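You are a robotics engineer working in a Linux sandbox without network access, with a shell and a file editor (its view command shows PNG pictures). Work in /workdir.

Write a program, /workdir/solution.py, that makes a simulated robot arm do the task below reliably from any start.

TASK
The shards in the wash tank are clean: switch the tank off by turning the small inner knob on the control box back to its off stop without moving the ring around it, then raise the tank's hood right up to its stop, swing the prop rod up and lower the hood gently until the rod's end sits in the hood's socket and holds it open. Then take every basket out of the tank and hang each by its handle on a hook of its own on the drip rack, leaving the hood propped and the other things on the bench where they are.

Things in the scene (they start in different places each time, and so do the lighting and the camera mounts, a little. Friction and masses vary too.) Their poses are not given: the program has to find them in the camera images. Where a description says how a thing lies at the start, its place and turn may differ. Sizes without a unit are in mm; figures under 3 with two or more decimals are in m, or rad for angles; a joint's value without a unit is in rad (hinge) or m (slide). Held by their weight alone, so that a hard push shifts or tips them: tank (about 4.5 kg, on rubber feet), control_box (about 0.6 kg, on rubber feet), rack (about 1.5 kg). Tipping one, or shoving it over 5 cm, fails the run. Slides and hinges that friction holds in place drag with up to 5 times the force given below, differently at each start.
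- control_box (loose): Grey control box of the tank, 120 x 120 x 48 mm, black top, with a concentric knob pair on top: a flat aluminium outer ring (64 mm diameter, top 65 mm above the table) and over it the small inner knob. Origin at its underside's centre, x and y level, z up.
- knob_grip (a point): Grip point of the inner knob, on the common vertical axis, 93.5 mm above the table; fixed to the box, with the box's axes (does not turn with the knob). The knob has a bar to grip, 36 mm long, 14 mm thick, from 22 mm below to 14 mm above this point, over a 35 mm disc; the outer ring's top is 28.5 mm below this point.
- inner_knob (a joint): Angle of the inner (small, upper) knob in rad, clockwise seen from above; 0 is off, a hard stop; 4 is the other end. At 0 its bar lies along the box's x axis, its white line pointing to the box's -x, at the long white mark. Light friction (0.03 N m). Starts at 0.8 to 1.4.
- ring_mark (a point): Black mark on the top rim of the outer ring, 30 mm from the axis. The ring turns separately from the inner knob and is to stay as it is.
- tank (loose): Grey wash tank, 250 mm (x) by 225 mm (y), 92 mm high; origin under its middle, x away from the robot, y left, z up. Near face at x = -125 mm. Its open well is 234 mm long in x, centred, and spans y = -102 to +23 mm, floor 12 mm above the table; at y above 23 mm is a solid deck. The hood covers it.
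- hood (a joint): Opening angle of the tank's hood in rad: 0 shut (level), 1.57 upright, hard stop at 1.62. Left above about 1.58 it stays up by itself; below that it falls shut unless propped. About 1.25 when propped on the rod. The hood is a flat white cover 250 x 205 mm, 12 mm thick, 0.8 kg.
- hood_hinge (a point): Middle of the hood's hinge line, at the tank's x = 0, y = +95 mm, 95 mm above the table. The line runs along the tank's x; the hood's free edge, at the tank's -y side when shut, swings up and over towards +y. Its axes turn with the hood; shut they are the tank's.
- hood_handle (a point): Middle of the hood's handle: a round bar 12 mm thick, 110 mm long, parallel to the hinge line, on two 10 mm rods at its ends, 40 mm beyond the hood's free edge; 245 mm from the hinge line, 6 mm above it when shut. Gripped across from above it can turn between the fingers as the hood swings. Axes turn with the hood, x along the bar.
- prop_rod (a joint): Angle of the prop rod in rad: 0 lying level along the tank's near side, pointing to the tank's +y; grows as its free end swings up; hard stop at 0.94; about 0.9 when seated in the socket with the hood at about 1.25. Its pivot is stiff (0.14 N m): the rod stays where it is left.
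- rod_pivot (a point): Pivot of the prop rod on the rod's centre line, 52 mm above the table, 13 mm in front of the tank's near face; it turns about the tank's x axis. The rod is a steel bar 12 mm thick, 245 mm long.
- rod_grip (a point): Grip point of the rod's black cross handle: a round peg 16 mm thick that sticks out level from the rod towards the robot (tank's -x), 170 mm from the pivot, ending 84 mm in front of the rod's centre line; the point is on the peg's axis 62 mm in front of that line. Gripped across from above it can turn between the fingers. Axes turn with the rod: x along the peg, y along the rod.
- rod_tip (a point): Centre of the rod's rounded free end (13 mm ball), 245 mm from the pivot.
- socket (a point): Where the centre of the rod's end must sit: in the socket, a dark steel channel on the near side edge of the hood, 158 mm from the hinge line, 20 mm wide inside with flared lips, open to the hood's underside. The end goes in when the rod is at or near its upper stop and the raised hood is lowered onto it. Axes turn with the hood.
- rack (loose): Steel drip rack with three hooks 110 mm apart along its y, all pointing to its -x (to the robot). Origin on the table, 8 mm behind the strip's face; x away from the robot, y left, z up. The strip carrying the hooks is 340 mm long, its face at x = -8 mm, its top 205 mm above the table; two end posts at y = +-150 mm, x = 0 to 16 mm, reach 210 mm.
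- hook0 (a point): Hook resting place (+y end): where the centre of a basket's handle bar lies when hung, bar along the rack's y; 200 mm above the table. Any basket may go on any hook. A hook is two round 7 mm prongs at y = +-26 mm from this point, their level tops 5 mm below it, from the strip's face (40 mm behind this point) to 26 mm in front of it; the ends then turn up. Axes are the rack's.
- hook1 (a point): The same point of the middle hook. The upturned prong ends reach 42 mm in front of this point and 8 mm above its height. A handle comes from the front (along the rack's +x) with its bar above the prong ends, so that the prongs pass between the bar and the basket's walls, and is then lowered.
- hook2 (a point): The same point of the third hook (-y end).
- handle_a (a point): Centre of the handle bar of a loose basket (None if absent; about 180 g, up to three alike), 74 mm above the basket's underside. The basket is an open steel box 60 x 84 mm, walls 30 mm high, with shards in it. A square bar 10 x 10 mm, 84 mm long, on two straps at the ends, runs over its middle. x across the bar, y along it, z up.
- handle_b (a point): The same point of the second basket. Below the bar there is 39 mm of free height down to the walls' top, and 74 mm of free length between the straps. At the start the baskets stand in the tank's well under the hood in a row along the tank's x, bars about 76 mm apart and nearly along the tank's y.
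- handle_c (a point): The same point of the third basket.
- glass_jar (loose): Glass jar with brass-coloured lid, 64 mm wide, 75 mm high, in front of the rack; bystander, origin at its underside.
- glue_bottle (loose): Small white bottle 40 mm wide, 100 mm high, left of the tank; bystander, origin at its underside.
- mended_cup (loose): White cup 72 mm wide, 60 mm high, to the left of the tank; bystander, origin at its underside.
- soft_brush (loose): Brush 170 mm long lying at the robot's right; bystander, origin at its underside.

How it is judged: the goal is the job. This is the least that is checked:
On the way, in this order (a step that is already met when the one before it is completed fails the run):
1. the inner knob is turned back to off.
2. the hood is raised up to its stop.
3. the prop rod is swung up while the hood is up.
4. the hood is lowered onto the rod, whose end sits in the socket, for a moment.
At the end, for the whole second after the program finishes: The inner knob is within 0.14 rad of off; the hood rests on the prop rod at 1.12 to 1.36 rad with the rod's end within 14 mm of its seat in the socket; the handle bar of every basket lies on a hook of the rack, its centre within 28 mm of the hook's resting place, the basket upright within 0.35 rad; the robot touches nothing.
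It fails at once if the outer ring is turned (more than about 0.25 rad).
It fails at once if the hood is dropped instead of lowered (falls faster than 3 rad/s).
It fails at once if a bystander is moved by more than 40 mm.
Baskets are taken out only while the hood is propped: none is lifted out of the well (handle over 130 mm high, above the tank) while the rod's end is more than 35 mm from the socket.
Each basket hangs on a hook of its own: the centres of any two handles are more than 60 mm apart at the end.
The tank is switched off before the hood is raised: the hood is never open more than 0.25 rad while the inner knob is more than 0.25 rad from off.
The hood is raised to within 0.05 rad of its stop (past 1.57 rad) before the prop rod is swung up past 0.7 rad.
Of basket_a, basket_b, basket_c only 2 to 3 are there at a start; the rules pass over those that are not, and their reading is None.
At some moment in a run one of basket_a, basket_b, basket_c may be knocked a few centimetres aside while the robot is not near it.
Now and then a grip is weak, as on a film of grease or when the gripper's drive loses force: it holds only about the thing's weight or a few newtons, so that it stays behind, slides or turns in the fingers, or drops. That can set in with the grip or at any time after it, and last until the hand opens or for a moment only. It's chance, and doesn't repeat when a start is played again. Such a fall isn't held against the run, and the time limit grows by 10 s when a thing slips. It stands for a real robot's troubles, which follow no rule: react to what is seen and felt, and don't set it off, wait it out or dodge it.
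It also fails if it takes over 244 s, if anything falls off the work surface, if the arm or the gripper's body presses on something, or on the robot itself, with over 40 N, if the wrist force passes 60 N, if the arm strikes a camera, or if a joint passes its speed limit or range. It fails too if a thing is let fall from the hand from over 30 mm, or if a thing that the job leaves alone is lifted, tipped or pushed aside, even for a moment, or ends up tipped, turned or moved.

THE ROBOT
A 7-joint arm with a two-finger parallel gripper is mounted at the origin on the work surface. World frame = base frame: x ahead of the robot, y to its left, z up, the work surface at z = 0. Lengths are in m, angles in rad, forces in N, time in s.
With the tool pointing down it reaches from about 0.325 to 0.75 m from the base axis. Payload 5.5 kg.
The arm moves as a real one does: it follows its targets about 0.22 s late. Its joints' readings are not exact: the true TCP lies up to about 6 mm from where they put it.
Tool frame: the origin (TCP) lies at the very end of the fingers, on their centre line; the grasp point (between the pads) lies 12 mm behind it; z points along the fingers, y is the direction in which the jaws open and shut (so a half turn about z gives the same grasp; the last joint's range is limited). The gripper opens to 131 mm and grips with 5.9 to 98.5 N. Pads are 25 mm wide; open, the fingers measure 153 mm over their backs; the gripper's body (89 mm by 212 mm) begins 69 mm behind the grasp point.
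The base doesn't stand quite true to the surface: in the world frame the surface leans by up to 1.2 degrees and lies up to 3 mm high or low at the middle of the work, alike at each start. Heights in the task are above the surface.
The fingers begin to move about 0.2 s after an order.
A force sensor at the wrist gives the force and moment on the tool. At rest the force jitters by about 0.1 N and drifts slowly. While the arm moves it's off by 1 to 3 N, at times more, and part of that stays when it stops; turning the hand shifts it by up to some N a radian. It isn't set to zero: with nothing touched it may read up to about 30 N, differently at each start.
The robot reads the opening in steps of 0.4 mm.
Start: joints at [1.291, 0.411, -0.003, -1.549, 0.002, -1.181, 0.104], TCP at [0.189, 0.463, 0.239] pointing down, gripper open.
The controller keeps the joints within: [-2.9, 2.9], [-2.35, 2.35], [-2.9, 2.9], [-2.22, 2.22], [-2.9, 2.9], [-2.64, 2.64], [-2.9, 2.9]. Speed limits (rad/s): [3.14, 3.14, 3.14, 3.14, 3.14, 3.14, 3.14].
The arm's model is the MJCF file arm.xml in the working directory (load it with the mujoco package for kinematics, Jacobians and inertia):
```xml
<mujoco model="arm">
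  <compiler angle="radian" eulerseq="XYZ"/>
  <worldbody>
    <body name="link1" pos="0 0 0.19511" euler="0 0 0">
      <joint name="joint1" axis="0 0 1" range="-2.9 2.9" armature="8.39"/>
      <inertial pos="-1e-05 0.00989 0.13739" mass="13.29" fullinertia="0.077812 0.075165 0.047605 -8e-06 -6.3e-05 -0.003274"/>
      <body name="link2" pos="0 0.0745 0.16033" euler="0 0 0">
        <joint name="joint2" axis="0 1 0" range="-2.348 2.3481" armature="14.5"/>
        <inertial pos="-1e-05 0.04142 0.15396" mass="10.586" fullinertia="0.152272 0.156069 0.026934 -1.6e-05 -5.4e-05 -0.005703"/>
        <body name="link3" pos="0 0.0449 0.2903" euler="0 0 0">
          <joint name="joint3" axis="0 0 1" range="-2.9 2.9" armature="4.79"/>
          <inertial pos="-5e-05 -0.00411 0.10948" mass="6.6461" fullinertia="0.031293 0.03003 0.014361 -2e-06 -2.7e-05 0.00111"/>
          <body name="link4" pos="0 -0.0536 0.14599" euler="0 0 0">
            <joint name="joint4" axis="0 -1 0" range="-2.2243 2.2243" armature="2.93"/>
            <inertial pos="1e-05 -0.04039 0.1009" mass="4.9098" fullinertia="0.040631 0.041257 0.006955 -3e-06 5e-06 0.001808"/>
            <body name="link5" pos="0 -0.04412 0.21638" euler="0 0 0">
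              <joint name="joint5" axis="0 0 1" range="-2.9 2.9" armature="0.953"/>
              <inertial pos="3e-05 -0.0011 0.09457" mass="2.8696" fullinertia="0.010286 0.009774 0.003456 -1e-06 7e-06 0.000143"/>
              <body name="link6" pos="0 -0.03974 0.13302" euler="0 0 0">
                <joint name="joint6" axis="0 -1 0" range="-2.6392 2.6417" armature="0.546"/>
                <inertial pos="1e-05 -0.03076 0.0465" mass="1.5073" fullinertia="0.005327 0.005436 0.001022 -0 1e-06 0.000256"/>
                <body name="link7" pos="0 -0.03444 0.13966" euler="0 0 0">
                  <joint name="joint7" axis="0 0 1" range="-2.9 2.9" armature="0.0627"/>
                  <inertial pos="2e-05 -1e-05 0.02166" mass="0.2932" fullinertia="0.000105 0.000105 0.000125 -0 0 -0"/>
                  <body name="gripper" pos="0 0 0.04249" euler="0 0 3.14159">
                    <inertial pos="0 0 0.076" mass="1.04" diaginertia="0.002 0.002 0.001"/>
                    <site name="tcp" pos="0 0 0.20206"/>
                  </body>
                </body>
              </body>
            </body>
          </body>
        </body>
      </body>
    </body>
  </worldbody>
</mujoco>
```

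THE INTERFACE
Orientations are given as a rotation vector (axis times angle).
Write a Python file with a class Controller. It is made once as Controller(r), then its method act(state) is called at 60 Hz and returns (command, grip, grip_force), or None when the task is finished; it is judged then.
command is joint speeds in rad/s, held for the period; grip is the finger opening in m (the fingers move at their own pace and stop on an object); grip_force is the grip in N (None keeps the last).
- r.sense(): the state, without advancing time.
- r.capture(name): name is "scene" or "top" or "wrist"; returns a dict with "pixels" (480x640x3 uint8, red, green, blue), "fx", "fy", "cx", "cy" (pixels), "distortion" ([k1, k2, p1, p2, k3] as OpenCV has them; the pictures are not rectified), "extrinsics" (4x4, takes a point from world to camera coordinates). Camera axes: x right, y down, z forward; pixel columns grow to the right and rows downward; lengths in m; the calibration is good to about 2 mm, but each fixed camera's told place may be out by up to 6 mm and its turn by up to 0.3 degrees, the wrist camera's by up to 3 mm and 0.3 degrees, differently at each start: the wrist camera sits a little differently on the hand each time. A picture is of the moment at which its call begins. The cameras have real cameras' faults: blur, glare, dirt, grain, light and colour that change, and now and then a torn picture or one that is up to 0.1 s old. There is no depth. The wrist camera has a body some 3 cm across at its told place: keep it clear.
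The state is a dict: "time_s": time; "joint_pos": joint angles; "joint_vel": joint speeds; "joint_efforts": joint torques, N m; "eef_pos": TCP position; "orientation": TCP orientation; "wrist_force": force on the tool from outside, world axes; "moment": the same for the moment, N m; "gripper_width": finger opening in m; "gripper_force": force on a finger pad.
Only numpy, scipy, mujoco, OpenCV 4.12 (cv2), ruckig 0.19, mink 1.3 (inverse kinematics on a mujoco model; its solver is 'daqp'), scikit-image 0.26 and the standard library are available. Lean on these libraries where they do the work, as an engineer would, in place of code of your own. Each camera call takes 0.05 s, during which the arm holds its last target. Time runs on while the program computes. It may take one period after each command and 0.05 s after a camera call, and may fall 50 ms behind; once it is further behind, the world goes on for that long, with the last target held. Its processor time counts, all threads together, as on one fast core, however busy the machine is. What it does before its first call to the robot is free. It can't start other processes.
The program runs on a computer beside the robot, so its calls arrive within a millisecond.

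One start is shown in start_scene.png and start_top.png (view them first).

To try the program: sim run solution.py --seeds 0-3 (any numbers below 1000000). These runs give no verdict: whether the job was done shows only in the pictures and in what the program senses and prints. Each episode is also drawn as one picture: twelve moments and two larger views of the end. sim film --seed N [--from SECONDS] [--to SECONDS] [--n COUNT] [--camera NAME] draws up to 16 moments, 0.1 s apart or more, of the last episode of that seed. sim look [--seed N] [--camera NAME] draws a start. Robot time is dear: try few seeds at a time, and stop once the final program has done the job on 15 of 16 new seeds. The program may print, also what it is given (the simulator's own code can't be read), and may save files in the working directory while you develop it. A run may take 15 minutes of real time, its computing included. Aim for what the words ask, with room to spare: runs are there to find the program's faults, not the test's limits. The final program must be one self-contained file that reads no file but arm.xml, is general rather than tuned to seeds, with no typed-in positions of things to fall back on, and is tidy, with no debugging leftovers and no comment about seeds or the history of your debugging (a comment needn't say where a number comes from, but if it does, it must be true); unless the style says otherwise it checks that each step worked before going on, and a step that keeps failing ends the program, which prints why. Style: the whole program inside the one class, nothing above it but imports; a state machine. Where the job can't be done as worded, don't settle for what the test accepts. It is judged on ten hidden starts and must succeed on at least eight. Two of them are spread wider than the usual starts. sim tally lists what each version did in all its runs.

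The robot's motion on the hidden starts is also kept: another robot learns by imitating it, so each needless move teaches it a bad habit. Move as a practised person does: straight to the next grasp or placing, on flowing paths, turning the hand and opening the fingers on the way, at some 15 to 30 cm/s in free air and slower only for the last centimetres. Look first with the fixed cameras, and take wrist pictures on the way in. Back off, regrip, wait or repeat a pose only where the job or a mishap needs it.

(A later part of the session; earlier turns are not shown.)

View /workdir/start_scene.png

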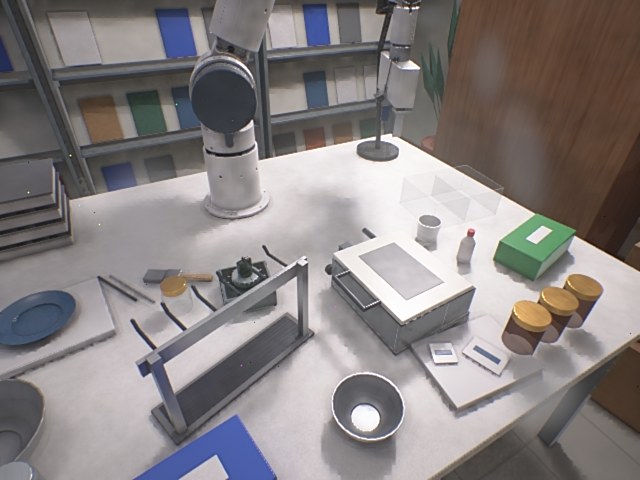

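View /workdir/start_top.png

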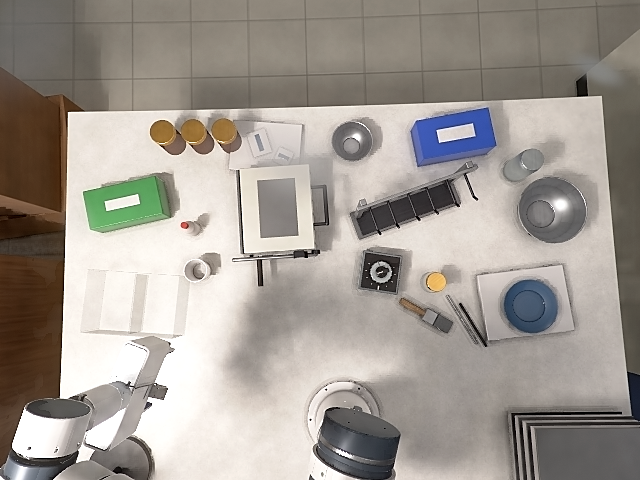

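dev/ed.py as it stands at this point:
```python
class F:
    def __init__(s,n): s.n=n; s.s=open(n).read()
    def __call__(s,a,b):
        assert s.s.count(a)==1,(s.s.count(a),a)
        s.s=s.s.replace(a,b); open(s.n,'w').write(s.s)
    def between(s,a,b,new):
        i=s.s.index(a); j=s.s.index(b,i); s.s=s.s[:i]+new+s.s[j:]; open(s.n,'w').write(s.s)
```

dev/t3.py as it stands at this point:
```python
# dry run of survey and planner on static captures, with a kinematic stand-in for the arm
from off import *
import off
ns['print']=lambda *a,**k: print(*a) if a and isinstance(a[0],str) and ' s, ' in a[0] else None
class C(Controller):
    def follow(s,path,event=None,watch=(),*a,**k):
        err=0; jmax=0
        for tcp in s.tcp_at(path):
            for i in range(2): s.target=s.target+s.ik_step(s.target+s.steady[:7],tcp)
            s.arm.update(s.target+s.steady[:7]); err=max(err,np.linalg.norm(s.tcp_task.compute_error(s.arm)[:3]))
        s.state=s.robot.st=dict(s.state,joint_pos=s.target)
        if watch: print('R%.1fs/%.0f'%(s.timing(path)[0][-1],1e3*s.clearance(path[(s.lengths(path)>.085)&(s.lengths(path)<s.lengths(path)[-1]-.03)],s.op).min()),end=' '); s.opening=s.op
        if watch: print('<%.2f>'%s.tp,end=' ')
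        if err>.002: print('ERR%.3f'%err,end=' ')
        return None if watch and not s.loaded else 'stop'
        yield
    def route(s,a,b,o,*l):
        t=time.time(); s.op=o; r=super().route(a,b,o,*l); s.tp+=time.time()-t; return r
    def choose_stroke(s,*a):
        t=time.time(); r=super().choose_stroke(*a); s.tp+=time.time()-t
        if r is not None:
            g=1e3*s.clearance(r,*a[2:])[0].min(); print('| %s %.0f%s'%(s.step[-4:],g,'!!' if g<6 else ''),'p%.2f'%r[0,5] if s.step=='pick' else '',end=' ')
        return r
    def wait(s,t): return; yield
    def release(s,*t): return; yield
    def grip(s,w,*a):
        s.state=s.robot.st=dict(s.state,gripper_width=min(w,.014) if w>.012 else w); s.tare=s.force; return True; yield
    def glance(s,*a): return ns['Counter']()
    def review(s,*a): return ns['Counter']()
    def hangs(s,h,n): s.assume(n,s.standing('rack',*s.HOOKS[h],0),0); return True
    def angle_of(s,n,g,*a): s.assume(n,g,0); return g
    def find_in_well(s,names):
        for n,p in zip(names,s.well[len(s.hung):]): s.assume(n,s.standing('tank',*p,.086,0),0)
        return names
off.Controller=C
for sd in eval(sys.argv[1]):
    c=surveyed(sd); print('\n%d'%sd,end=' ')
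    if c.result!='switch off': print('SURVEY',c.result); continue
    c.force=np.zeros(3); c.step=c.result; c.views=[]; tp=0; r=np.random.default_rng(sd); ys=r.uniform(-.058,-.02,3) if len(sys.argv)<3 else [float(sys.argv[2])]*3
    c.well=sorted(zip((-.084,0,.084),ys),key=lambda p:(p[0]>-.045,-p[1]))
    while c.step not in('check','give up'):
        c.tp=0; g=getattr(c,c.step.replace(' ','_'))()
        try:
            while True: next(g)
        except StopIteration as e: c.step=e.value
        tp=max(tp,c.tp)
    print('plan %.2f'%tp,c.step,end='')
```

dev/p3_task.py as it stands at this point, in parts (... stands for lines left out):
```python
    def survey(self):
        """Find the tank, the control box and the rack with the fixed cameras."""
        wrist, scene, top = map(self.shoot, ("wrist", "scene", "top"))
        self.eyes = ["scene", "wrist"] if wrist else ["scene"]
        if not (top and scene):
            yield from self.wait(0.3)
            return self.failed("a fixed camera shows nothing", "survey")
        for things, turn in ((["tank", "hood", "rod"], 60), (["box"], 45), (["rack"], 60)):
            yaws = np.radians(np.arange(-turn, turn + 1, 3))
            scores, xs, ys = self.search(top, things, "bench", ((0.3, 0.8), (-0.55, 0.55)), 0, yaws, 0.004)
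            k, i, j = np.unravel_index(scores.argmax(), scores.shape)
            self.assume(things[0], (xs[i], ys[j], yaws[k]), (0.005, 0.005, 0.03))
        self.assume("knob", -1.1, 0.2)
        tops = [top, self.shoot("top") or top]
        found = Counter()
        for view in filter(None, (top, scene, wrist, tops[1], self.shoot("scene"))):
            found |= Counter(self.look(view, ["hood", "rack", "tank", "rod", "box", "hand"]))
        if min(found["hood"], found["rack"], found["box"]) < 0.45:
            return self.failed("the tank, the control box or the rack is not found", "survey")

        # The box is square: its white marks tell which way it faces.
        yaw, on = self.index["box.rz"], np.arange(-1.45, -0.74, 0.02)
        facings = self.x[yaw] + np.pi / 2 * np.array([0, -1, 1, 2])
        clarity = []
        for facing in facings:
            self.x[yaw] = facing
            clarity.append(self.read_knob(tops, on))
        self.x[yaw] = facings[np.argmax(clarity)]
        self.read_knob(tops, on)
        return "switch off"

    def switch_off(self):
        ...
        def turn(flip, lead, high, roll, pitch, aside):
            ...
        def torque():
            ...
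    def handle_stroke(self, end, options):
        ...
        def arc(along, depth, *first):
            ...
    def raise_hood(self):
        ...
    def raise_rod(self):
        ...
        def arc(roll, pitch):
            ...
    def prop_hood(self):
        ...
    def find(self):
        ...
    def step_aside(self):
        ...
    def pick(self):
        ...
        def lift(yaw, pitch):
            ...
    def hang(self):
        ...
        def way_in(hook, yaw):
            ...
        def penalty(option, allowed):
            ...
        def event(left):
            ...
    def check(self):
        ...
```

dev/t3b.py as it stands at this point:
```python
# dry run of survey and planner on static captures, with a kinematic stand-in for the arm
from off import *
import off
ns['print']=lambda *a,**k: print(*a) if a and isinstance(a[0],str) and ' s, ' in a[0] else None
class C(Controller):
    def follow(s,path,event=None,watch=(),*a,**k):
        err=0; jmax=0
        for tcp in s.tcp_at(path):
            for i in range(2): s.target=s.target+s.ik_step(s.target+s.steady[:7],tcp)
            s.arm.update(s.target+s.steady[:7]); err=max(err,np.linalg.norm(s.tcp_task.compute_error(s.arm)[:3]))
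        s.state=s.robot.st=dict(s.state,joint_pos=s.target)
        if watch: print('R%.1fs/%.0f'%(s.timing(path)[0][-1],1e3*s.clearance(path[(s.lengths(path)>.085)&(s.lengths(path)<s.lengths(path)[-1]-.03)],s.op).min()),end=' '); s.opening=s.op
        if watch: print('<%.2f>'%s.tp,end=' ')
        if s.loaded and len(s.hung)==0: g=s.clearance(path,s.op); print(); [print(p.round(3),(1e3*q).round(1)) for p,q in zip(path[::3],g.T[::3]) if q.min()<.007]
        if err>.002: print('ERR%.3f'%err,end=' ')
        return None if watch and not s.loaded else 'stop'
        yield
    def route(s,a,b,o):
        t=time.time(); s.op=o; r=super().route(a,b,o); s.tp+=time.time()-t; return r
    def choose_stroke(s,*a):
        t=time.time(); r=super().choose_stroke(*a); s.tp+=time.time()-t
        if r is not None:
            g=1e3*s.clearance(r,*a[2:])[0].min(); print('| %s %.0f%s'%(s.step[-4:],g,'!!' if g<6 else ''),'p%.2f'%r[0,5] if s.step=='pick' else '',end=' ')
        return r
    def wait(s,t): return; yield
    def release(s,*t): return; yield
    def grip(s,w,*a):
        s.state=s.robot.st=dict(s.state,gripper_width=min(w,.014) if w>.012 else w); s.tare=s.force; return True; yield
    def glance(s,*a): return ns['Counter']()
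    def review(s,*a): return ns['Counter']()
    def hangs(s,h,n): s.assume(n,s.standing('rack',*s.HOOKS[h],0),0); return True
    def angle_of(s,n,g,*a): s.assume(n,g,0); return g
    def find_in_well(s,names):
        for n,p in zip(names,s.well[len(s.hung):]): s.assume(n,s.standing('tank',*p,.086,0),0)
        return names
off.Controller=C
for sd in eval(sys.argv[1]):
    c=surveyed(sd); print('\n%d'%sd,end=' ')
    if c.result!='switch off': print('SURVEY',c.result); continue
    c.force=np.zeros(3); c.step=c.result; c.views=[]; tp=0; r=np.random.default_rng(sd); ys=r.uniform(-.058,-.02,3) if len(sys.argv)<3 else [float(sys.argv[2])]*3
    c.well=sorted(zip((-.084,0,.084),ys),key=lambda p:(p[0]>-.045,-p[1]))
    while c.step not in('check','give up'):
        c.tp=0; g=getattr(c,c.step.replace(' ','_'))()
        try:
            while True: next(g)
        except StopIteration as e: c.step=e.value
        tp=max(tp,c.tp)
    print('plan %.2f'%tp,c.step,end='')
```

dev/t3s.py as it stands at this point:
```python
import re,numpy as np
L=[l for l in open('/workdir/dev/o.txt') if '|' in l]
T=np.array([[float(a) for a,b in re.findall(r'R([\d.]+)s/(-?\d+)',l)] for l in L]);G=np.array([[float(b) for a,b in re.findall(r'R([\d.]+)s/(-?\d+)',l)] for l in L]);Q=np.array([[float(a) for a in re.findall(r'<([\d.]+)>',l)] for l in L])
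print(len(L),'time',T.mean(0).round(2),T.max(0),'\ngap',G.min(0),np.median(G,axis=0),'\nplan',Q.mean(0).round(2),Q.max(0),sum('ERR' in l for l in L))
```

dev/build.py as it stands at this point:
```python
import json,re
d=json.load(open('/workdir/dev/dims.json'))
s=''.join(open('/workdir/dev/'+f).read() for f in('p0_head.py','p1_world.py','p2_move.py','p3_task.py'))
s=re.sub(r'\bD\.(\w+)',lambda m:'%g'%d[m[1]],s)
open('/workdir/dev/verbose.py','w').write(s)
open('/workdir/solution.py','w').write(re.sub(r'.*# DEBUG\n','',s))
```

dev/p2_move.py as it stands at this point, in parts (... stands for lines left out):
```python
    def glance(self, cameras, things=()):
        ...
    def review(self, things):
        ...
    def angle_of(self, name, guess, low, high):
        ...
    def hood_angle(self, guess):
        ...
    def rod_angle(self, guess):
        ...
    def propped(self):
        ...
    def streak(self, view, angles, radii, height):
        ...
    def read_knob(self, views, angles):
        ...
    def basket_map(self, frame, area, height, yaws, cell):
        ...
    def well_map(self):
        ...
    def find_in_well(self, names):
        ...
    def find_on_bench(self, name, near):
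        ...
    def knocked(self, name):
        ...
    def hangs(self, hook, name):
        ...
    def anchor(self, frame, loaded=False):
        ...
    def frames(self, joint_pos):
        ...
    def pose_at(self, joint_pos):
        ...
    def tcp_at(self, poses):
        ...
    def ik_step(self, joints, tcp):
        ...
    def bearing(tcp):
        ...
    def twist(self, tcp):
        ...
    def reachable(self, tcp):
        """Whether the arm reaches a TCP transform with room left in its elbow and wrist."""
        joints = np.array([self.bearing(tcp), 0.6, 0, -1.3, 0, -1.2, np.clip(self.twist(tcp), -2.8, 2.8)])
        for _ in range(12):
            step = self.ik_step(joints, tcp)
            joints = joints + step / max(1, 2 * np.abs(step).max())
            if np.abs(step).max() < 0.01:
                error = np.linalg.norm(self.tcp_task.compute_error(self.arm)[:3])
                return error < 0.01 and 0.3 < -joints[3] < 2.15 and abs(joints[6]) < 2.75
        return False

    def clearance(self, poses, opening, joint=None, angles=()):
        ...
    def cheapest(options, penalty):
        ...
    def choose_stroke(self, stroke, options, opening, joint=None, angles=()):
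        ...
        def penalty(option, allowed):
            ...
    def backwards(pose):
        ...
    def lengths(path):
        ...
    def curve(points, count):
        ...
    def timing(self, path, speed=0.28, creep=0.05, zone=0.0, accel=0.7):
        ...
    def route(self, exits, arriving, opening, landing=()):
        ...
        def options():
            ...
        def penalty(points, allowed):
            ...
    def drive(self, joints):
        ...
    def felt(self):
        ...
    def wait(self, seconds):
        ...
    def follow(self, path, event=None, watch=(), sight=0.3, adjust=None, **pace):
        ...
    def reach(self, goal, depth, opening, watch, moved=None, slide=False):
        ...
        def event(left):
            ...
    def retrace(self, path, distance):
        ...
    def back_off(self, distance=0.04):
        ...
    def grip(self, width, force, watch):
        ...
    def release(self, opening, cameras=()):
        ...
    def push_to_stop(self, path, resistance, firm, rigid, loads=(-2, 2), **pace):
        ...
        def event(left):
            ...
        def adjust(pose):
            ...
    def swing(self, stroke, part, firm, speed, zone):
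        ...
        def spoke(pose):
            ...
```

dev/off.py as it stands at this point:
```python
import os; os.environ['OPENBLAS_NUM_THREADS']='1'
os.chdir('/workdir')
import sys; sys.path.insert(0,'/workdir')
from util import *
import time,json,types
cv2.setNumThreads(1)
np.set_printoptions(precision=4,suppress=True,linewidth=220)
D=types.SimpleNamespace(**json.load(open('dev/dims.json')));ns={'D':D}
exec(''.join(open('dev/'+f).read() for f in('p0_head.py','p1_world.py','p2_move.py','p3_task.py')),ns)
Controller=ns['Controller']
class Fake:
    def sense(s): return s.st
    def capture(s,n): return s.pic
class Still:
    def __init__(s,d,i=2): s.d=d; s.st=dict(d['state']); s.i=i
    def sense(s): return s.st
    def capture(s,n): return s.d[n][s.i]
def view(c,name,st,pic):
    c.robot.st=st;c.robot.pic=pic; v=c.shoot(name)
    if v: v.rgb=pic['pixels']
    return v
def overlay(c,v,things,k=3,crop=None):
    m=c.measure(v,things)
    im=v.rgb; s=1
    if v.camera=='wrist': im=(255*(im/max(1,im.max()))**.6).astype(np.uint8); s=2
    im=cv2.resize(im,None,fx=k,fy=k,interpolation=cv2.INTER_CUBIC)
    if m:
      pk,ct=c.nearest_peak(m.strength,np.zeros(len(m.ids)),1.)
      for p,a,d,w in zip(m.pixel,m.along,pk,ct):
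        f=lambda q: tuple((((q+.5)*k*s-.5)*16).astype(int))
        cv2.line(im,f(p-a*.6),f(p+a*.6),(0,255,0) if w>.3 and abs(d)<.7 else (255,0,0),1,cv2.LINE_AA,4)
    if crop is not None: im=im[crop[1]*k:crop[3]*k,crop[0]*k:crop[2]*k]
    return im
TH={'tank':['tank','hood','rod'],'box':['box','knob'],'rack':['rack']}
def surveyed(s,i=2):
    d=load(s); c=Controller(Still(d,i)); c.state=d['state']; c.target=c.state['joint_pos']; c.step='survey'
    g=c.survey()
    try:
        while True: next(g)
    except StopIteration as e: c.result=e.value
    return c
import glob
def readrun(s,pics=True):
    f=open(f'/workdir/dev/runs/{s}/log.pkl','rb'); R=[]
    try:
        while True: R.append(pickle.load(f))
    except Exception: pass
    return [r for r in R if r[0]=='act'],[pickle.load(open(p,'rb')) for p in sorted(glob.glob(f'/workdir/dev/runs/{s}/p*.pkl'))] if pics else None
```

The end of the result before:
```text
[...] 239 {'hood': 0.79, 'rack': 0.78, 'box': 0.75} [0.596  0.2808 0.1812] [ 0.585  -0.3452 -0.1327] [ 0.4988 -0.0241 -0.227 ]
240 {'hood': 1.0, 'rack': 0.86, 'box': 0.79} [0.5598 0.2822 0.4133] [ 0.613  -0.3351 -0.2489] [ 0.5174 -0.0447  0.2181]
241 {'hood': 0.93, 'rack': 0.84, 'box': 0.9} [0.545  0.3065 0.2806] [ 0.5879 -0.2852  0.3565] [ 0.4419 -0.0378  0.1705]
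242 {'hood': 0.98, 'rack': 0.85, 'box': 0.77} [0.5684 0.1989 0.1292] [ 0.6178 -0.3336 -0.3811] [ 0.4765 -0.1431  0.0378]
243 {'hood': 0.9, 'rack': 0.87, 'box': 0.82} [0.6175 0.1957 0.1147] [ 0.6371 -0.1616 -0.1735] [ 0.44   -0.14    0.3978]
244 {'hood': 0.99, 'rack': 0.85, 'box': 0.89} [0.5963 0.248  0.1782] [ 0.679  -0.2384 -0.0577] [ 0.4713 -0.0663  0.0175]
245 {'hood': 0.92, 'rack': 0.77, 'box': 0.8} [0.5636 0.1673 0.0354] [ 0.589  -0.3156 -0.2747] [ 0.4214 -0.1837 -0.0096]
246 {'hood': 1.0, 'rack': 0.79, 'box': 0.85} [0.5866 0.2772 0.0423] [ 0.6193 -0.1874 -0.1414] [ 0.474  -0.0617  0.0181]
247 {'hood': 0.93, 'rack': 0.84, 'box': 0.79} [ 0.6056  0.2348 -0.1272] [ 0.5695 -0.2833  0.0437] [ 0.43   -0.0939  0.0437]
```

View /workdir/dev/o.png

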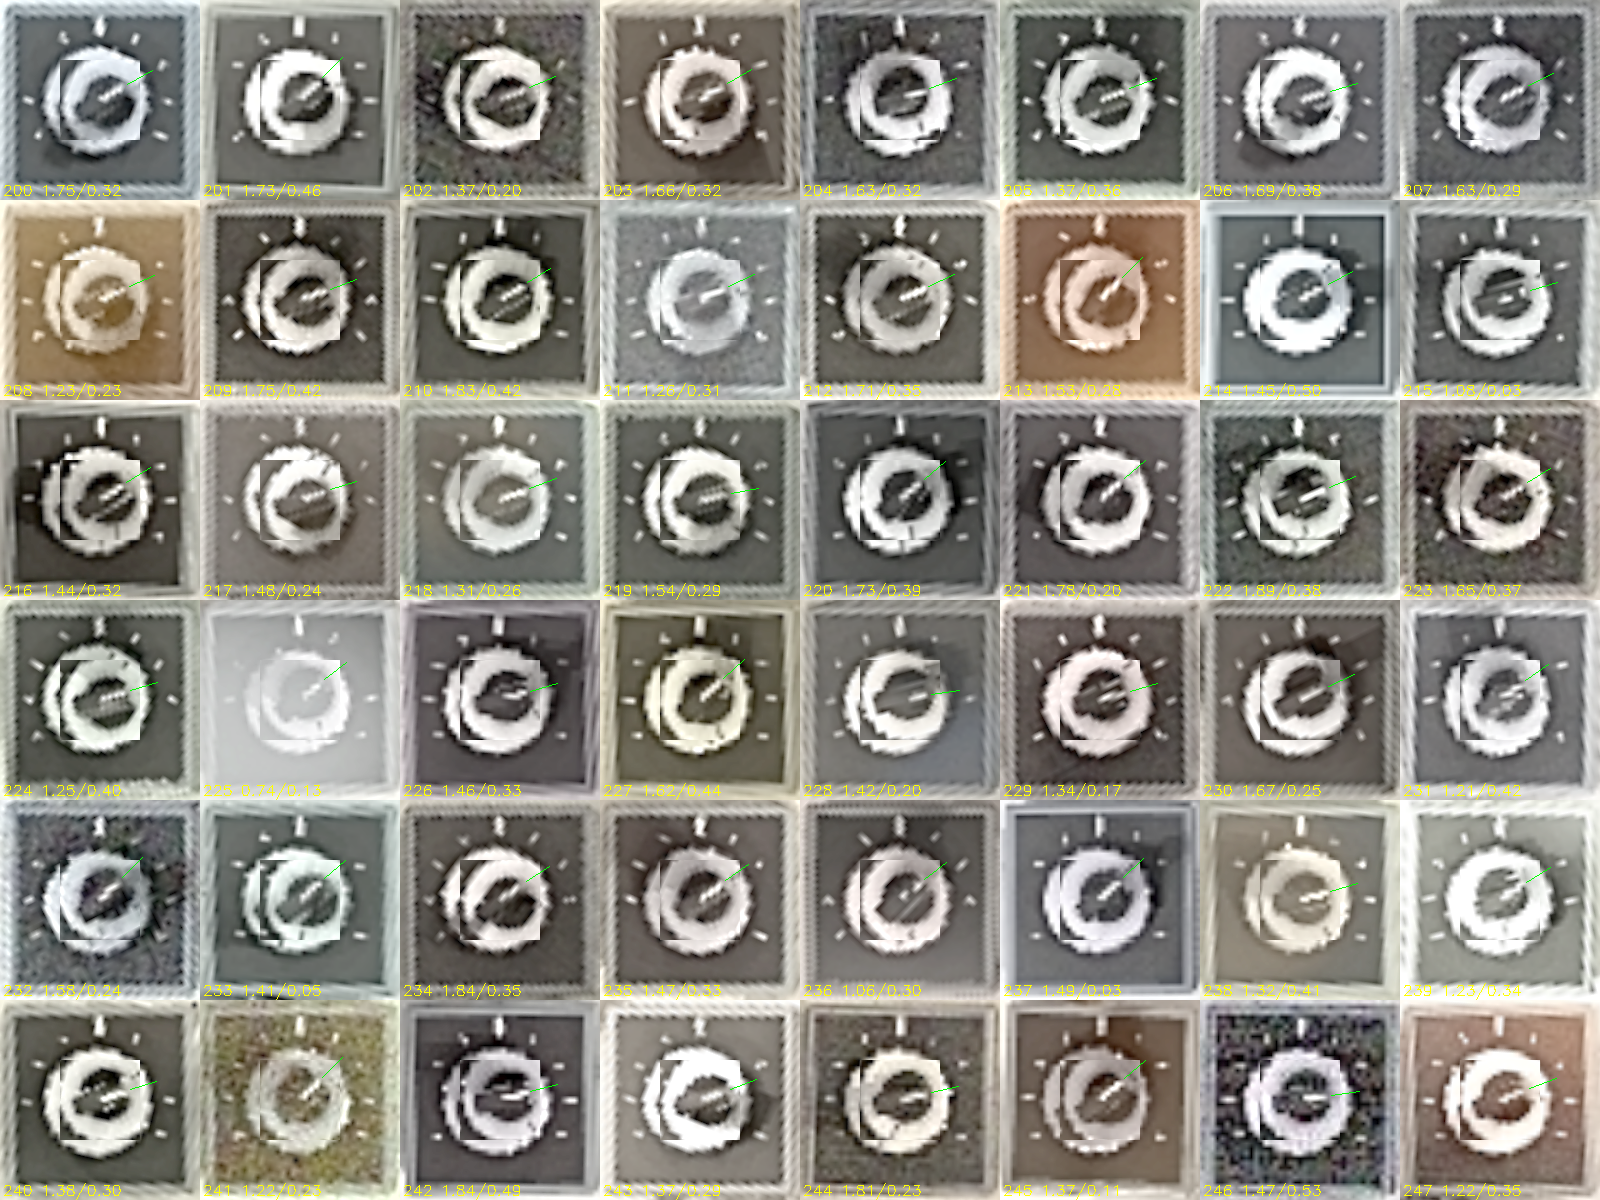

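```bash
cd /workdir/dev && sed -i 's/np.arange(-1.45, -0.74, 0.02)/np.arange(-1.7, -0.5, 0.02)/' p3_task.py && python - <<'E'
s=open('t3.py').read()
s=s.replace("    c.force=np.zeros(3)","""    for n,m in (('tank',(0.598,0.215,0.11)),('rack',(0.625,-0.26,-0.09)),('box',(0.445,-0.10,0.16))): c.x[c.joints(n)]=m+1.4*(c.x[c.joints(n)]-m)
    c.pose_model(c.x,c.state); print('rt',(np.linalg.inv(c.placement('tank'))@c.placement('rack'))[:2,3].round(2),'br',(np.linalg.inv(c.placement('rack'))@c.placement('box'))[:2,3].round(2),'r2 %.2f'%np.hypot(*(c.placement('rack')@[-.048,-.11,0,1])[:2]),end=' ')
    c.force=np.zeros(3)""")
open('t3w.py','w').write(s)
E
python t3w.py "list(range(200,248))+list(range(24))" > o.txt; grep -E "!!|s/-|s/[0-2] |ERR| s, " o.txt | sed 's/<[0-9.]*>//g; s/  */ /g'
```

```text
209 rt [-0.04 -0.61] br [-0.16 0.2 ] r2 0.71 | off -1!! R3.2s/20 | hood 20 R2.1s/13 | rod 20 R2.6s/12 | hood 20 R2.2s/16 | pick 12 p0.40 R2.6s/8 R3.3s/8 | pick 17 p0.20 R2.9s/10 R3.9s/8 | pick 13 p0.10 R3.3s/17 R4.2s/8 plan 0.61 check
218 rt [ 0.01 -0.32] br [-0.24 0.02] r2 0.65 | off 20 R3.3s/16 | hood 6!! R2.5s/7 | rod 20 R2.7s/12 | hood 20 R2.2s/16 | pick 6!! p-0.65 R2.8s/7 R2.4s/8 | pick 13 p0.20 R3.4s/9 R3.2s/8 | pick 13 p0.10 R2.5s/17 R3.3s/8 plan 0.23 check
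233 rt [-0.03 -0.49] br [-0.11 0.19] r2 0.68 0.0 s, switch off: there is no room to turn the knob
238 rt [ 0.05 -0.3 ] br [-0.18 0.17] r2 0.72 | off 12 R3.3s/12 | hood 5!! R2.6s/12 | rod 20 R2.7s/12 | hood 20 R2.2s/16 | pick 5!! p-0.35 R2.5s/7 R3.2s/8 | pick 13 p0.25 R3.6s/9 R3.9s/8 | pick 16 p0.25 R2.4s/16 R5.1s/8 plan 0.61 check
243 rt [-0.02 -0.31] br [-0.19 -0.07] r2 0.61 | off 15 R3.5s/20 0.0 s, raise hood: there is no room to grip the hood's handle
246 rt [ 0.03 -0.46] br [-0.15 0.09] r2 0.61 | off 2!! R3.6s/2 ERR0.038 | hood 20 R2.1s/13 | rod 20 R2.7s/12 | hood 20 R2.2s/15 | pick 13 p0.40 R2.7s/7 R2.8s/8 | pick 13 p0.20 R2.4s/9 R3.5s/8 | pick 13 p0.00 R2.9s/18 R3.6s/8 plan 0.59 check
18 rt [-0.03 -0.29] br [-0.19 0. ] r2 0.63 | off 10 R3.6s/20 0.0 s, raise hood: there is no room to grip the hood's handle
20 rt [-0.06 -0.41] br [-0.13 0.05] r2 0.66 | off 2!! R3.8s/20 | hood 20 R2.6s/11 | rod 20 R2.6s/12 | hood 20 R2.2s/16 | pick 12 p0.40 R2.6s/8 R2.6s/8 | pick 14 p0.05 R2.3s/17 R3.2s/8 | pick 15 p0.00 R2.8s/12 R3.8s/8 plan 0.26 check
```

```bash
cd /workdir/dev && sed 's/err=max(err,np.linalg.norm(s.tcp_task.compute_error(s.arm)\[:3\]))/e=np.linalg.norm(s.tcp_task.compute_error(s.arm)[:3]); err=max(err,e); e>.002 and np.random.rand()<.3 and print(s.pose_at(s.target).round(2),s.target.round(2),round(e,3))/' t3w.py > t3b.py; python t3b.py "[246]"
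```

```text

246 rt [ 0.03 -0.46] br [-0.15  0.09] r2 0.61 |  off 2!!  R3.6s/2 <0.59> [-0.    0.    0.1   0.14 -0.38 -0.4 ] [ 0.83  0.85 -0.65 -2.12  0.08 -0.    0.18] 0.002
ERR0.038 | hood 20  R2.1s/13 <0.10> |  rod 20  R2.7s/12 <0.23> | hood 20  R2.2s/15 <0.02> | pick 13 p0.40 R2.7s/7 <0.15> R2.8s/8 <0.02> | pick 13 p0.20 R2.4s/9 <0.06> R3.5s/8 <0.02> | pick 13 p0.00 R2.9s/18 <0.05> R3.6s/8 <0.02> plan 0.59 check
```

```bash
cd /workdir/dev && python - <<'E'
s=open('t3.py').read()
s=s.replace("err=0; jmax=0","err=0; Q=[]").replace("            s.arm.update(s.target+s.steady[:7]);","            Q.append(s.target); s.arm.update(s.target+s.steady[:7]);")
s=s.replace("        if err>.002","        Q=np.array(Q); v=np.abs(np.diff(Q,axis=0)/np.diff(s.timing(path,**{a:b for a,b in k.items() if a in('speed','creep','zone','accel')})[0])[:,None]).max()\n        if Q[:,5].max()>-.2 or Q[:,3].min()<-2.15 or Q[:,3].max()>-.3 or abs(Q[:,6]).max()>2.75 or v>2: print('{%s j6 %.2f j4 %.2f %.2f j7 %.2f v %.1f}'%(s.step,Q[:,5].max(),Q[:,3].min(),Q[:,3].max(),abs(Q[:,6]).max(),v),end='')\n        if err>.002")
open('t3.py','w').write(s)
E
python t3.py "list(range(200,248))+list(range(24))" > o.txt; python - <<'E'
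import re
for l in open('/workdir/dev/o.txt'):
    m=re.findall(r'\{.*?\}',l)
    if m: print(l.split()[0],*m)
E
```

```text
207 {switch off j6 -0.38 j4 -2.19 -1.55 j7 0.65 v 0.7} {raise hood j6 -0.58 j4 -2.01 -1.54 j7 1.32 v 2.3}
216 {pick j6 -1.04 j4 -1.17 -0.26 j7 1.70 v 1.4}
218 {pick j6 -1.02 j4 -1.41 -0.84 j7 2.22 v 2.1} {pick j6 -0.82 j4 -1.50 -0.70 j7 2.03 v 2.6}
224 {raise hood j6 -0.56 j4 -2.07 -1.60 j7 1.38 v 2.6}
227 {pick j6 -0.98 j4 -1.29 -0.72 j7 2.33 v 2.2}
238 {pick j6 -0.94 j4 -1.53 -0.81 j7 1.94 v 2.1} {pick j6 -1.06 j4 -1.34 -0.65 j7 2.28 v 2.1}
243 {pick j6 -0.96 j4 -1.46 -1.03 j7 1.84 v 2.4}
10 {pick j6 -0.86 j4 -1.51 -1.04 j7 2.17 v 2.5} {pick j6 -0.88 j4 -1.41 -0.46 j7 2.33 v 2.4}
15 {switch off j6 -0.49 j4 -2.17 -1.55 j7 1.38 v 0.6}
18 {switch off j6 -0.36 j4 -2.15 -2.15 j7 1.20 v 0.0} {switch off j6 -0.36 j4 -2.15 -1.81 j7 1.20 v 1.4}
```

```bash
cd /workdir/dev && python - <<'E'
from ed import F
m=F('p2_move.py')
m('''                return error < 0.01 and 0.3 < -joints[3] < 2.15 and abs(joints[6]) < 2.75''','''                return error < 0.01 and -2.15 < joints[3] < -0.3 and joints[5] < -0.15 and abs(joints[6]) < 2.75''')
E
python build.py; cp verbose.py src.py; mkdir -p old; mv p0_head.py p1_world.py p2_move.py p3_task.py old/
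cat > build.py <<'E'
import re
s=open('/workdir/dev/src.py').read()
open('/workdir/dev/verbose.py','w').write(s)
open('/workdir/solution.py','w').write(re.sub(r'.*# DEBUG\n','',s))
E
sed -i "s#exec(''.join(open('dev/'+f).read() for f in('p0_head.py','p1_world.py','p2_move.py','p3_task.py')),ns)#exec(open('dev/src.py').read(),ns)#" off.py; sed -n 1,300p src.py
```

```bash
cd /workdir/dev && sed -n '530,$p' src.py | head -480
```

```bash
cd /workdir/dev && sed -n '1010,$p' src.py; awk 'length>120{print FILENAME": "FNR}' src.py
```

```text
"""Switch the wash tank off, prop its hood open and hang its baskets on the drip rack."""
from collections import Counter, deque
from itertools import cycle, product
from types import SimpleNamespace

import cv2
import mink
import mujoco
import numpy as np
from scipy.interpolate import BSpline
from scipy.linalg import block_diag, eigh
from scipy.ndimage import gaussian_filter, maximum_filter1d, uniform_filter1d
from scipy.spatial.transform import Rotation


class Controller:
    """A state machine whose states are generators of joint speeds; each returns the next state.

    A pose is (x, y, z, yaw, roll, pitch) of the grasp point, or of the basket in the hand, in
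    the frame of the thing being handled. With all angles zero the fingers point down and the
    jaws move along y; pitch turns about the jaws' axis.
    """

    PERIOD = 1 / 60
    START = 1.291, 0.411, -0.003, -1.549, 0.002, -1.181, 0.104
    TRIES = 4                         # like failures of one state that end the program
    BENCH = 0.0006, -0.0085, 0.0013   # height and lean of the surface, fitted to camera pictures
    PARKED = -5.0                     # height at which absent things are kept in the model
    SCAN = 14                         # pixels searched to each side of an edge
    SEEN = 0.3                        # least share of a thing's edges for a sighting
    ROOM = 0.02                       # clearance beyond which more is of no use
    BASKETS = "basket0", "basket1", "basket2"
    HOOKS = (-0.048, 0.11, 0.2), (-0.048, 0.0, 0.2), (-0.048, -0.11, 0.2)
    HOOD_STOP, HOOD_PROPPED = 1.62, 1.24
    ROD_UP = 0.915                    # just short of the rod's stop, in line with the socket
    FIXED = "scene", "top"
    WELL_YAWS = np.linspace(-0.42, 0.42, 15)
    UP = np.array([0, 0, 1, 0, 0, 0])
    IN_HAND = np.array([[0, 1, 0], [1, 0, 0], [0, 0, -1]])   # axes of a basket held square, in the tool's

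    def __init__(self, robot):
        cv2.setNumThreads(1)
        self.robot = robot
        self.build_model()
        arm = mujoco.MjModel.from_xml_path("arm.xml")
        self.arm = mink.Configuration(arm)
        self.tcp_task = mink.FrameTask("tcp", "site", position_cost=1.0, orientation_cost=0.3)
        self.elbow_task = mink.PostureTask(arm, cost=[0, 0, 0.01, 0, 0, 0, 0])
        self.elbow_task.set_target(np.zeros(7))
        self.arm_limits = [mink.ConfigurationLimit(arm, min_distance_from_limits=0.03)]
        self.opening, self.squeeze = 0.131, 15.0
        self.failures = Counter()
        self.hung = {}      # hook -> basket
        self.count = 0      # baskets known to exist
        self.fall = None    # where a basket left the hand, until it is gripped again
        self.views = []
        self.forces = deque(maxlen=3)
        self.machine = self.run()

    def act(self, state):
        self.state = state
        self.forces.append(state["wrist_force"])
        self.force = np.mean(self.forces, axis=0)
        speeds = next(self.machine, None)
        return None if speeds is None else (speeds, self.opening, self.squeeze)

    def run(self):
        states = {"survey": self.survey, "switch off": self.switch_off, "raise hood": self.raise_hood,
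                  "raise rod": self.raise_rod, "prop hood": self.prop_hood, "find": self.find,
                  "step aside": self.step_aside, "pick": self.pick, "hang": self.hang, "check": self.check}
        # The arm rests a little off its first target, which the commands are added to.
        rest = self.state["joint_pos"]
        self.target = np.array(self.START) if np.allclose(rest, self.START, atol=0.02) else rest
        self.step = "survey"
        while self.step in states:
            self.step = yield from states[self.step]()
        yield from self.wait(0.3)
        print("The job is done." if self.step == "done" else "Stopped: the job is not done.")

    def failed(self, reason, then):
        """Count a failure of the present state; returns the state to go on with."""
        self.failures[self.step, reason] += 1
        print(f"{self.state['time_s']:.1f} s, {self.step}: {reason}")
        return then if self.failures[self.step, reason] < self.TRIES else "give up"

    # ------------------------------------------------------------------ scene model

    def build_model(self):
        """Build one MuJoCo model of arm, cameras and things (sizes in mm).

        Each unknown is a joint of it, so qpos is the state of the Kalman filter; for the
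        arm's joints the state is the error of their readings.
        """
        spec = mujoco.MjSpec.from_file("arm.xml")
        spec.compiler.boundmass = spec.compiler.boundinertia = 1e-6
        spread = {f"joint{i}": 0.0025 for i in range(1, 8)}
        pieces = []
        eye = np.eye(3)

        def body(name, parent, pos=(0, 0, 0), quat=(1, 0, 0, 0), **joints):
            new = spec.body(parent).add_body(name=name, pos=np.divide(pos, 1000), quat=quat)
            for key, sigma in joints.items():
                kind = mujoco.mjtJoint.mjJNT_HINGE if key[0] == "r" else mujoco.mjtJoint.mjJNT_SLIDE
                new.add_joint(name=f"{name}.{key}", type=kind, axis=eye["xyz".index(key[-1])])
                spread[f"{name}.{key}"] = sigma

        def edge(name, a, b, out=(0, 0, 0), radius=0, sign=0):
            """Visible edge; sign is +1 if it is brighter towards out, -1 if darker, 0 if either."""
            count = max(1, round(np.linalg.norm(np.subtract(b, a)) / 22))
            half = np.subtract(b, a) / (2 * count)
            for i in range(count):
                pieces.append((name, np.r_[a + (2 * i + 1) * half, 0.8 * half, radius] / 1000, out, sign))

        def patch(name, xs, ys, z, sign):
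            for i, side in enumerate((-1, 1)):
                edge(name, (xs[i], ys[0], z), (xs[i], ys[1], z), (side, 0, 0), sign=sign)
                edge(name, (xs[0], ys[i], z), (xs[1], ys[i], z), (0, side, 0), sign=sign)

        def circle(name, radius, z, sign):
            for angle in np.arange(12) * np.pi / 6:
                out = np.array([np.cos(angle), np.sin(angle), 0])
                middle, along = radius * out + z * eye[2], 0.2 * radius * np.cross(eye[2], out)
                edge(name, middle - along, middle + along, out, sign=sign)

        def geom(name, **shape):
            part = name.split("/")[0]
            ghost = part in ("ghost", "load")
            thing = part in ("tank", "hood", "rod", "box", "knob", "rack", "bench") or "basket" in part
            spec.body(name).add_geom(contype=int(ghost), conaffinity=int(thing), margin=self.ROOM * ghost,
                                     group=0 if thing else 2 if ghost else 1, **shape)

        def block(name, *spans, edges="xyz", solid=True):
            spans = np.array(spans, float)
            if name.startswith(("ghost", "load")):
                # As a mesh, because MuJoCo's box-to-box test gives wrong distances.
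                mesh = spec.add_mesh(name=str(len(spec.meshes)), uservert=np.ravel(list(product(*spans))) / 1000)
                geom(name, type=mujoco.mjtGeom.mjGEOM_MESH, meshname=mesh.name)
            elif solid:
                geom(name, type=mujoco.mjtGeom.mjGEOM_BOX, pos=spans.mean(1) / 1000,
                     size=np.ptp(spans, axis=1) / 2000)
            for axis in map("xyz".index, edges):
                u, v = (axis + 1) % 3, (axis + 2) % 3
                for i, j in product((0, 1), repeat=2):
                    corner = spans[u, i] * eye[u] + spans[v, j] * eye[v]
                    edge(name, corner + spans[axis, 0] * eye[axis], corner + spans[axis, 1] * eye[axis],
                         (2 * i - 1) * eye[u] + (2 * j - 1) * eye[v])

        def bar(name, a, b, radius, edges=True, solid=True):
            if solid:
                geom(name, type=mujoco.mjtGeom.mjGEOM_CYLINDER, fromto=np.r_[a, b] / 1000,
                     size=(radius / 1000, 0, 0))
            for side in (-1, 1) if edges else ():
                edge(name, a, b, radius=side * radius)

        def basket(name, edges=True):
            block(name, (-4.3, 4.3), (-42, 42), (-4.3, 4.3), edges="xy" * edges)
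            block(name, (-30, 30), (-41.5, 41.5), (-73.5, -44), edges="xyz" * edges)
            for side in (-1, 1):
                block(name, (-5, 5), sorted((38 * side, 41 * side)), (-44, -5), edges="z" * edges)
            if edges:
                patch(name, (-27, 27), (-38.4, 38.4), -43.7, 1)
                # The dark squares in the long walls.
                for x, y, side in product((-30.4, 30.4), (-27.75, -9.25, 9.25, 27.75), (-1, 1)):
                    edge(name, (x, y + 4.5 * side, -62), (x, y + 4.5 * side, -54), (0, side, 0), sign=1)
                    edge(name, (x, y - 4, 5 * side - 58), (x, y + 4, 5 * side - 58), (0, 0, side), sign=1)

        mount = dict(x=0.003, y=0.003, z=0.003, rx=0.003, ry=0.003, rz=0.003)
        level = dict(x=0.004, y=0.004, rz=0.03)
        free = dict(x=0, y=0, z=0, rz=0, ry=0, rx=0)
        body("top", "world", **mount)
        body("scene", "world", **mount)
        body("wrist", "gripper", **dict(mount, x=0.0015, y=0.0015, z=0.0015))

        # The arm's links only serve to tell what they hide.
        bar("world", (0, 0, 0), (0, 0, 280), 85, edges=False)
        for name, a, b, radius in (
                ("link1", (0, -120, 160), (0, 190, 160), 90), ("link2", (0, 45, 0), (0, 45, 290), 75),
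                ("link3", (0, 0, 0), (0, 0, 146), 70), ("link3", (0, 105, 146), (0, -150, 146), 70),
                ("link4", (0, -44, 0), (0, -44, 216), 62), ("link5", (0, 0, 0), (0, 0, 133), 55),
                ("link5", (0, 90, 133), (0, -115, 133), 56), ("link6", (0, -34, 0), (0, -34, 50), 38)):
            bar(name, a, b, radius, edges=False)

        body("hand", "gripper", (0, 0, 202.06))
        block("hand", (-28, 28), (-103 + 8, 103 - 8), (-202, -97.5), edges="y")
        block("hand", (-28 + 8, 28 - 8), (-103, 103), (-202, -97.5), edges="x")
        for x, y in product((-28 + 8, 28 - 8), (-103 + 8, 103 - 8)):
            bar("hand", (x, y, -195), (x, y, -100), 8)
        patch("hand", (-24, 24), (-99.5, 99.5), -202 - 0.8, 0)
        bar("hand", (0, 0, -228), (0, 0, -204), 28.5)
        bar("hand", (0, 0, -330), (0, 0, -245), 32.5)
        block("hand", (-61, -28), (-16, 16), (-120, -90), edges="")
        for name, side in (("hand/left", 1), ("hand/right", -1)):
            body(name, "hand", y=0)
            block(name, (-12, 12), sorted((0, 5 * side)), (-81, 0), edges="")
            block(name, (-12, 12), sorted((0, 8 * side)), (-81, -40), edges="")
            edge(name, (-11, 0, -0), (11, 0, -0), (0, -side, 1))
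            edge(name, (-11, 6.5 * side, -0), (11, 6.5 * side, -0), (0, side, 1))
            for x in (-12.5, 12.5):
                edge(name, (x, 0 * side, -38), (x, 0 * side, 0), (np.sign(x), -side, 0))
                edge(name, (x, 12 * side, -70), (x, 6.5 * side, 0), (np.sign(x), side, 0))
            block(name, (-26, 26), sorted((0, 40 * side)), (-96, -81), edges="")
        in_hand = dict(free, pos=(0, 0, -12), quat=(0, 1, 1, 0))
        body("held", "hand", **in_hand)
        basket("held")

        # The ghost is a slightly fat copy of the hand and its load, placed at will to test clearance.
        body("ghost", "world", **free)
        block("ghost", (-30, 30), (-106, 106), (-203, -94), edges="")
        block("ghost", (-62, -28), (-25, 25), (-135, -85), edges="")
        bar("ghost", (0, 0, -340), (0, 0, -200), 38, edges=False)
        bar("ghost", (0, 0, -450), (0, 0, -330), 70, edges=False)
        geom("ghost", type=mujoco.mjtGeom.mjGEOM_SPHERE, pos=(0.0725, -0.022, -0.1814), size=(0.026, 0, 0))
        for name, side in (("ghost/left", 1), ("ghost/right", -1)):
            body(name, "ghost", y=0)
            block(name, (-12.5, 12.5), sorted((0, 10 * side)), (-81, 0), edges="")
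        block("ghost", (-28, 28), (-64, 64), (-96, -81), edges="")
        body("load", "ghost", **in_hand)
        basket("load", edges=False)

        body("bench", "world", z=0.001, rx=0.001, ry=0.001)
        block("bench", (100, 1000), (-800, 800), (-50, -1), edges="")

        body("tank", "bench", **level)
        block("tank", (-124.5, 124.5), (-109.5, 107), (0, 92), solid=False)
        for xs, ys, top in (((-124, -117), (-109, 23), 91), ((117, 124), (-109, 23), 91),
                            ((-124, 124), (-109, -102), 91), ((-124, 124), (23, 106), 91),
                            ((-124, 124), (-109, 106), 12)):
            block("tank", xs, ys, (-2, top), edges="")
        patch("tank", (-117, 117), (-102, 23), 91.5, 0)
        for x in np.arange(-2, 3) * 40:
            patch("tank", (x - 6, x + 6), (39.5, 69.5), 92.3, 1)
        body("hood", "tank", (0, 95, 95), rx=0)
        block("hood", (-124, 124), (-204.5, -1), (1, 11.3))
        patch("hood", (-85, 85), (-160, -50), 12.3, 1)
        bar("hood", (-55, -245, 6), (55, -245, 6), 6)
        for x in (-55, 55):
            bar("hood", (x, -239, 6), (x, -205, 6), 5)
        block("hood", (-150, -125), (-178, -138), (-22, 14), edges="")
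        body("rod", "tank", (-138, -110, 52), rx=0)
        bar("rod", (0, 0, 0), (0, 250, 0), 5.5)
        bar("rod", (-84, 170, 0), (-6, 170, 0), 8)
        edge("rod", (-84, 164, 4), (-84, 176, 4), (-1, 0, 0.5))

        body("box", "bench", **level)
        block("box", (-59, 59), (-59, 59), (1.5, 46))
        patch("box", (-53, 53), (-53, 53), 48.6, 1)
        bar("box", (0, 0, 48), (0, 0, 64.5), 29, edges=False)
        circle("box", 31.5, 65, -1)
        body("knob", "box", rz=0)
        bar("knob", (0, 0, 65), (0, 0, 69), 15, edges=False)
        circle("knob", 17, 69, 1)
        block("knob", (-18, 18), (-7, 7), (71.5, 107.5))

        body("rack", "bench", **level)
        block("rack", (-65, 25), (-170, 170), (1, 8.5), edges="xy")
        patch("rack", (-56.5, 13.5), (-158, 158), 8.5 + 0.5, 0)
        block("rack", (-8, 0), (-170, 170), (175, 205))
        for y in (-150, 150):
            block("rack", (0, 16), (y - 8, y + 8), (8, 210))
        for hook, side in product(self.HOOKS, (-26, 26)):
            y = 1000 * hook[1] + side
            bar("rack", (-8, y, 191.5), (-74, y, 191.5), 3.5)
            bar("rack", (-74, y, 191.5), (-91, y, 208.5), 3.5)

        for name in self.BASKETS:
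            body(name, "bench", **free)
            basket(name)

        self.model = spec.compile()
        self.data = mujoco.MjData(self.model)
        self.index = {name: self.model.joint(name).id for name in spread}
        self.x = np.zeros(self.model.nq)
        self.cov = np.diag([spread[self.model.joint(i).name] ** 2 for i in range(self.model.nq)])
        self.x[self.joints("bench")] = self.BENCH
        for name in (*self.BASKETS, "held"):
            self.park(name)
        names, shapes, outs, signs = map(np.array, zip(*pieces))
        self.edges = SimpleNamespace(
            body=np.array([self.model.body(name).id for name in names]),
            thing=np.array([name.split("/")[0] for name in names]),
            centre=shapes[:, :3], half=shapes[:, 3:6], radius=shapes[:, 6], out=outs, sign=signs)

    def joints(self, name):
        """Indices of a body's joints in the state."""
        body = self.model.body(name)
        return body.jntadr[0] + np.arange(body.jntnum[0])

    def assume(self, name, values, sigmas):
        """Forget what is known of a body's joints and start from a new guess."""
        ids = self.joints(name)
        self.x[ids] = values
        self.cov[ids, :] = self.cov[:, ids] = 0
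        self.cov[ids, ids] = np.square(sigmas)

    def park(self, name):
        """Take a basket out of the scene."""
        self.assume(name, (0, 0, self.PARKED, 0, 0, 0), 0)

    def standing(self, frame, x, y, z, yaw):
        """Joint values of a basket that stands upright at a place in a frame."""
```

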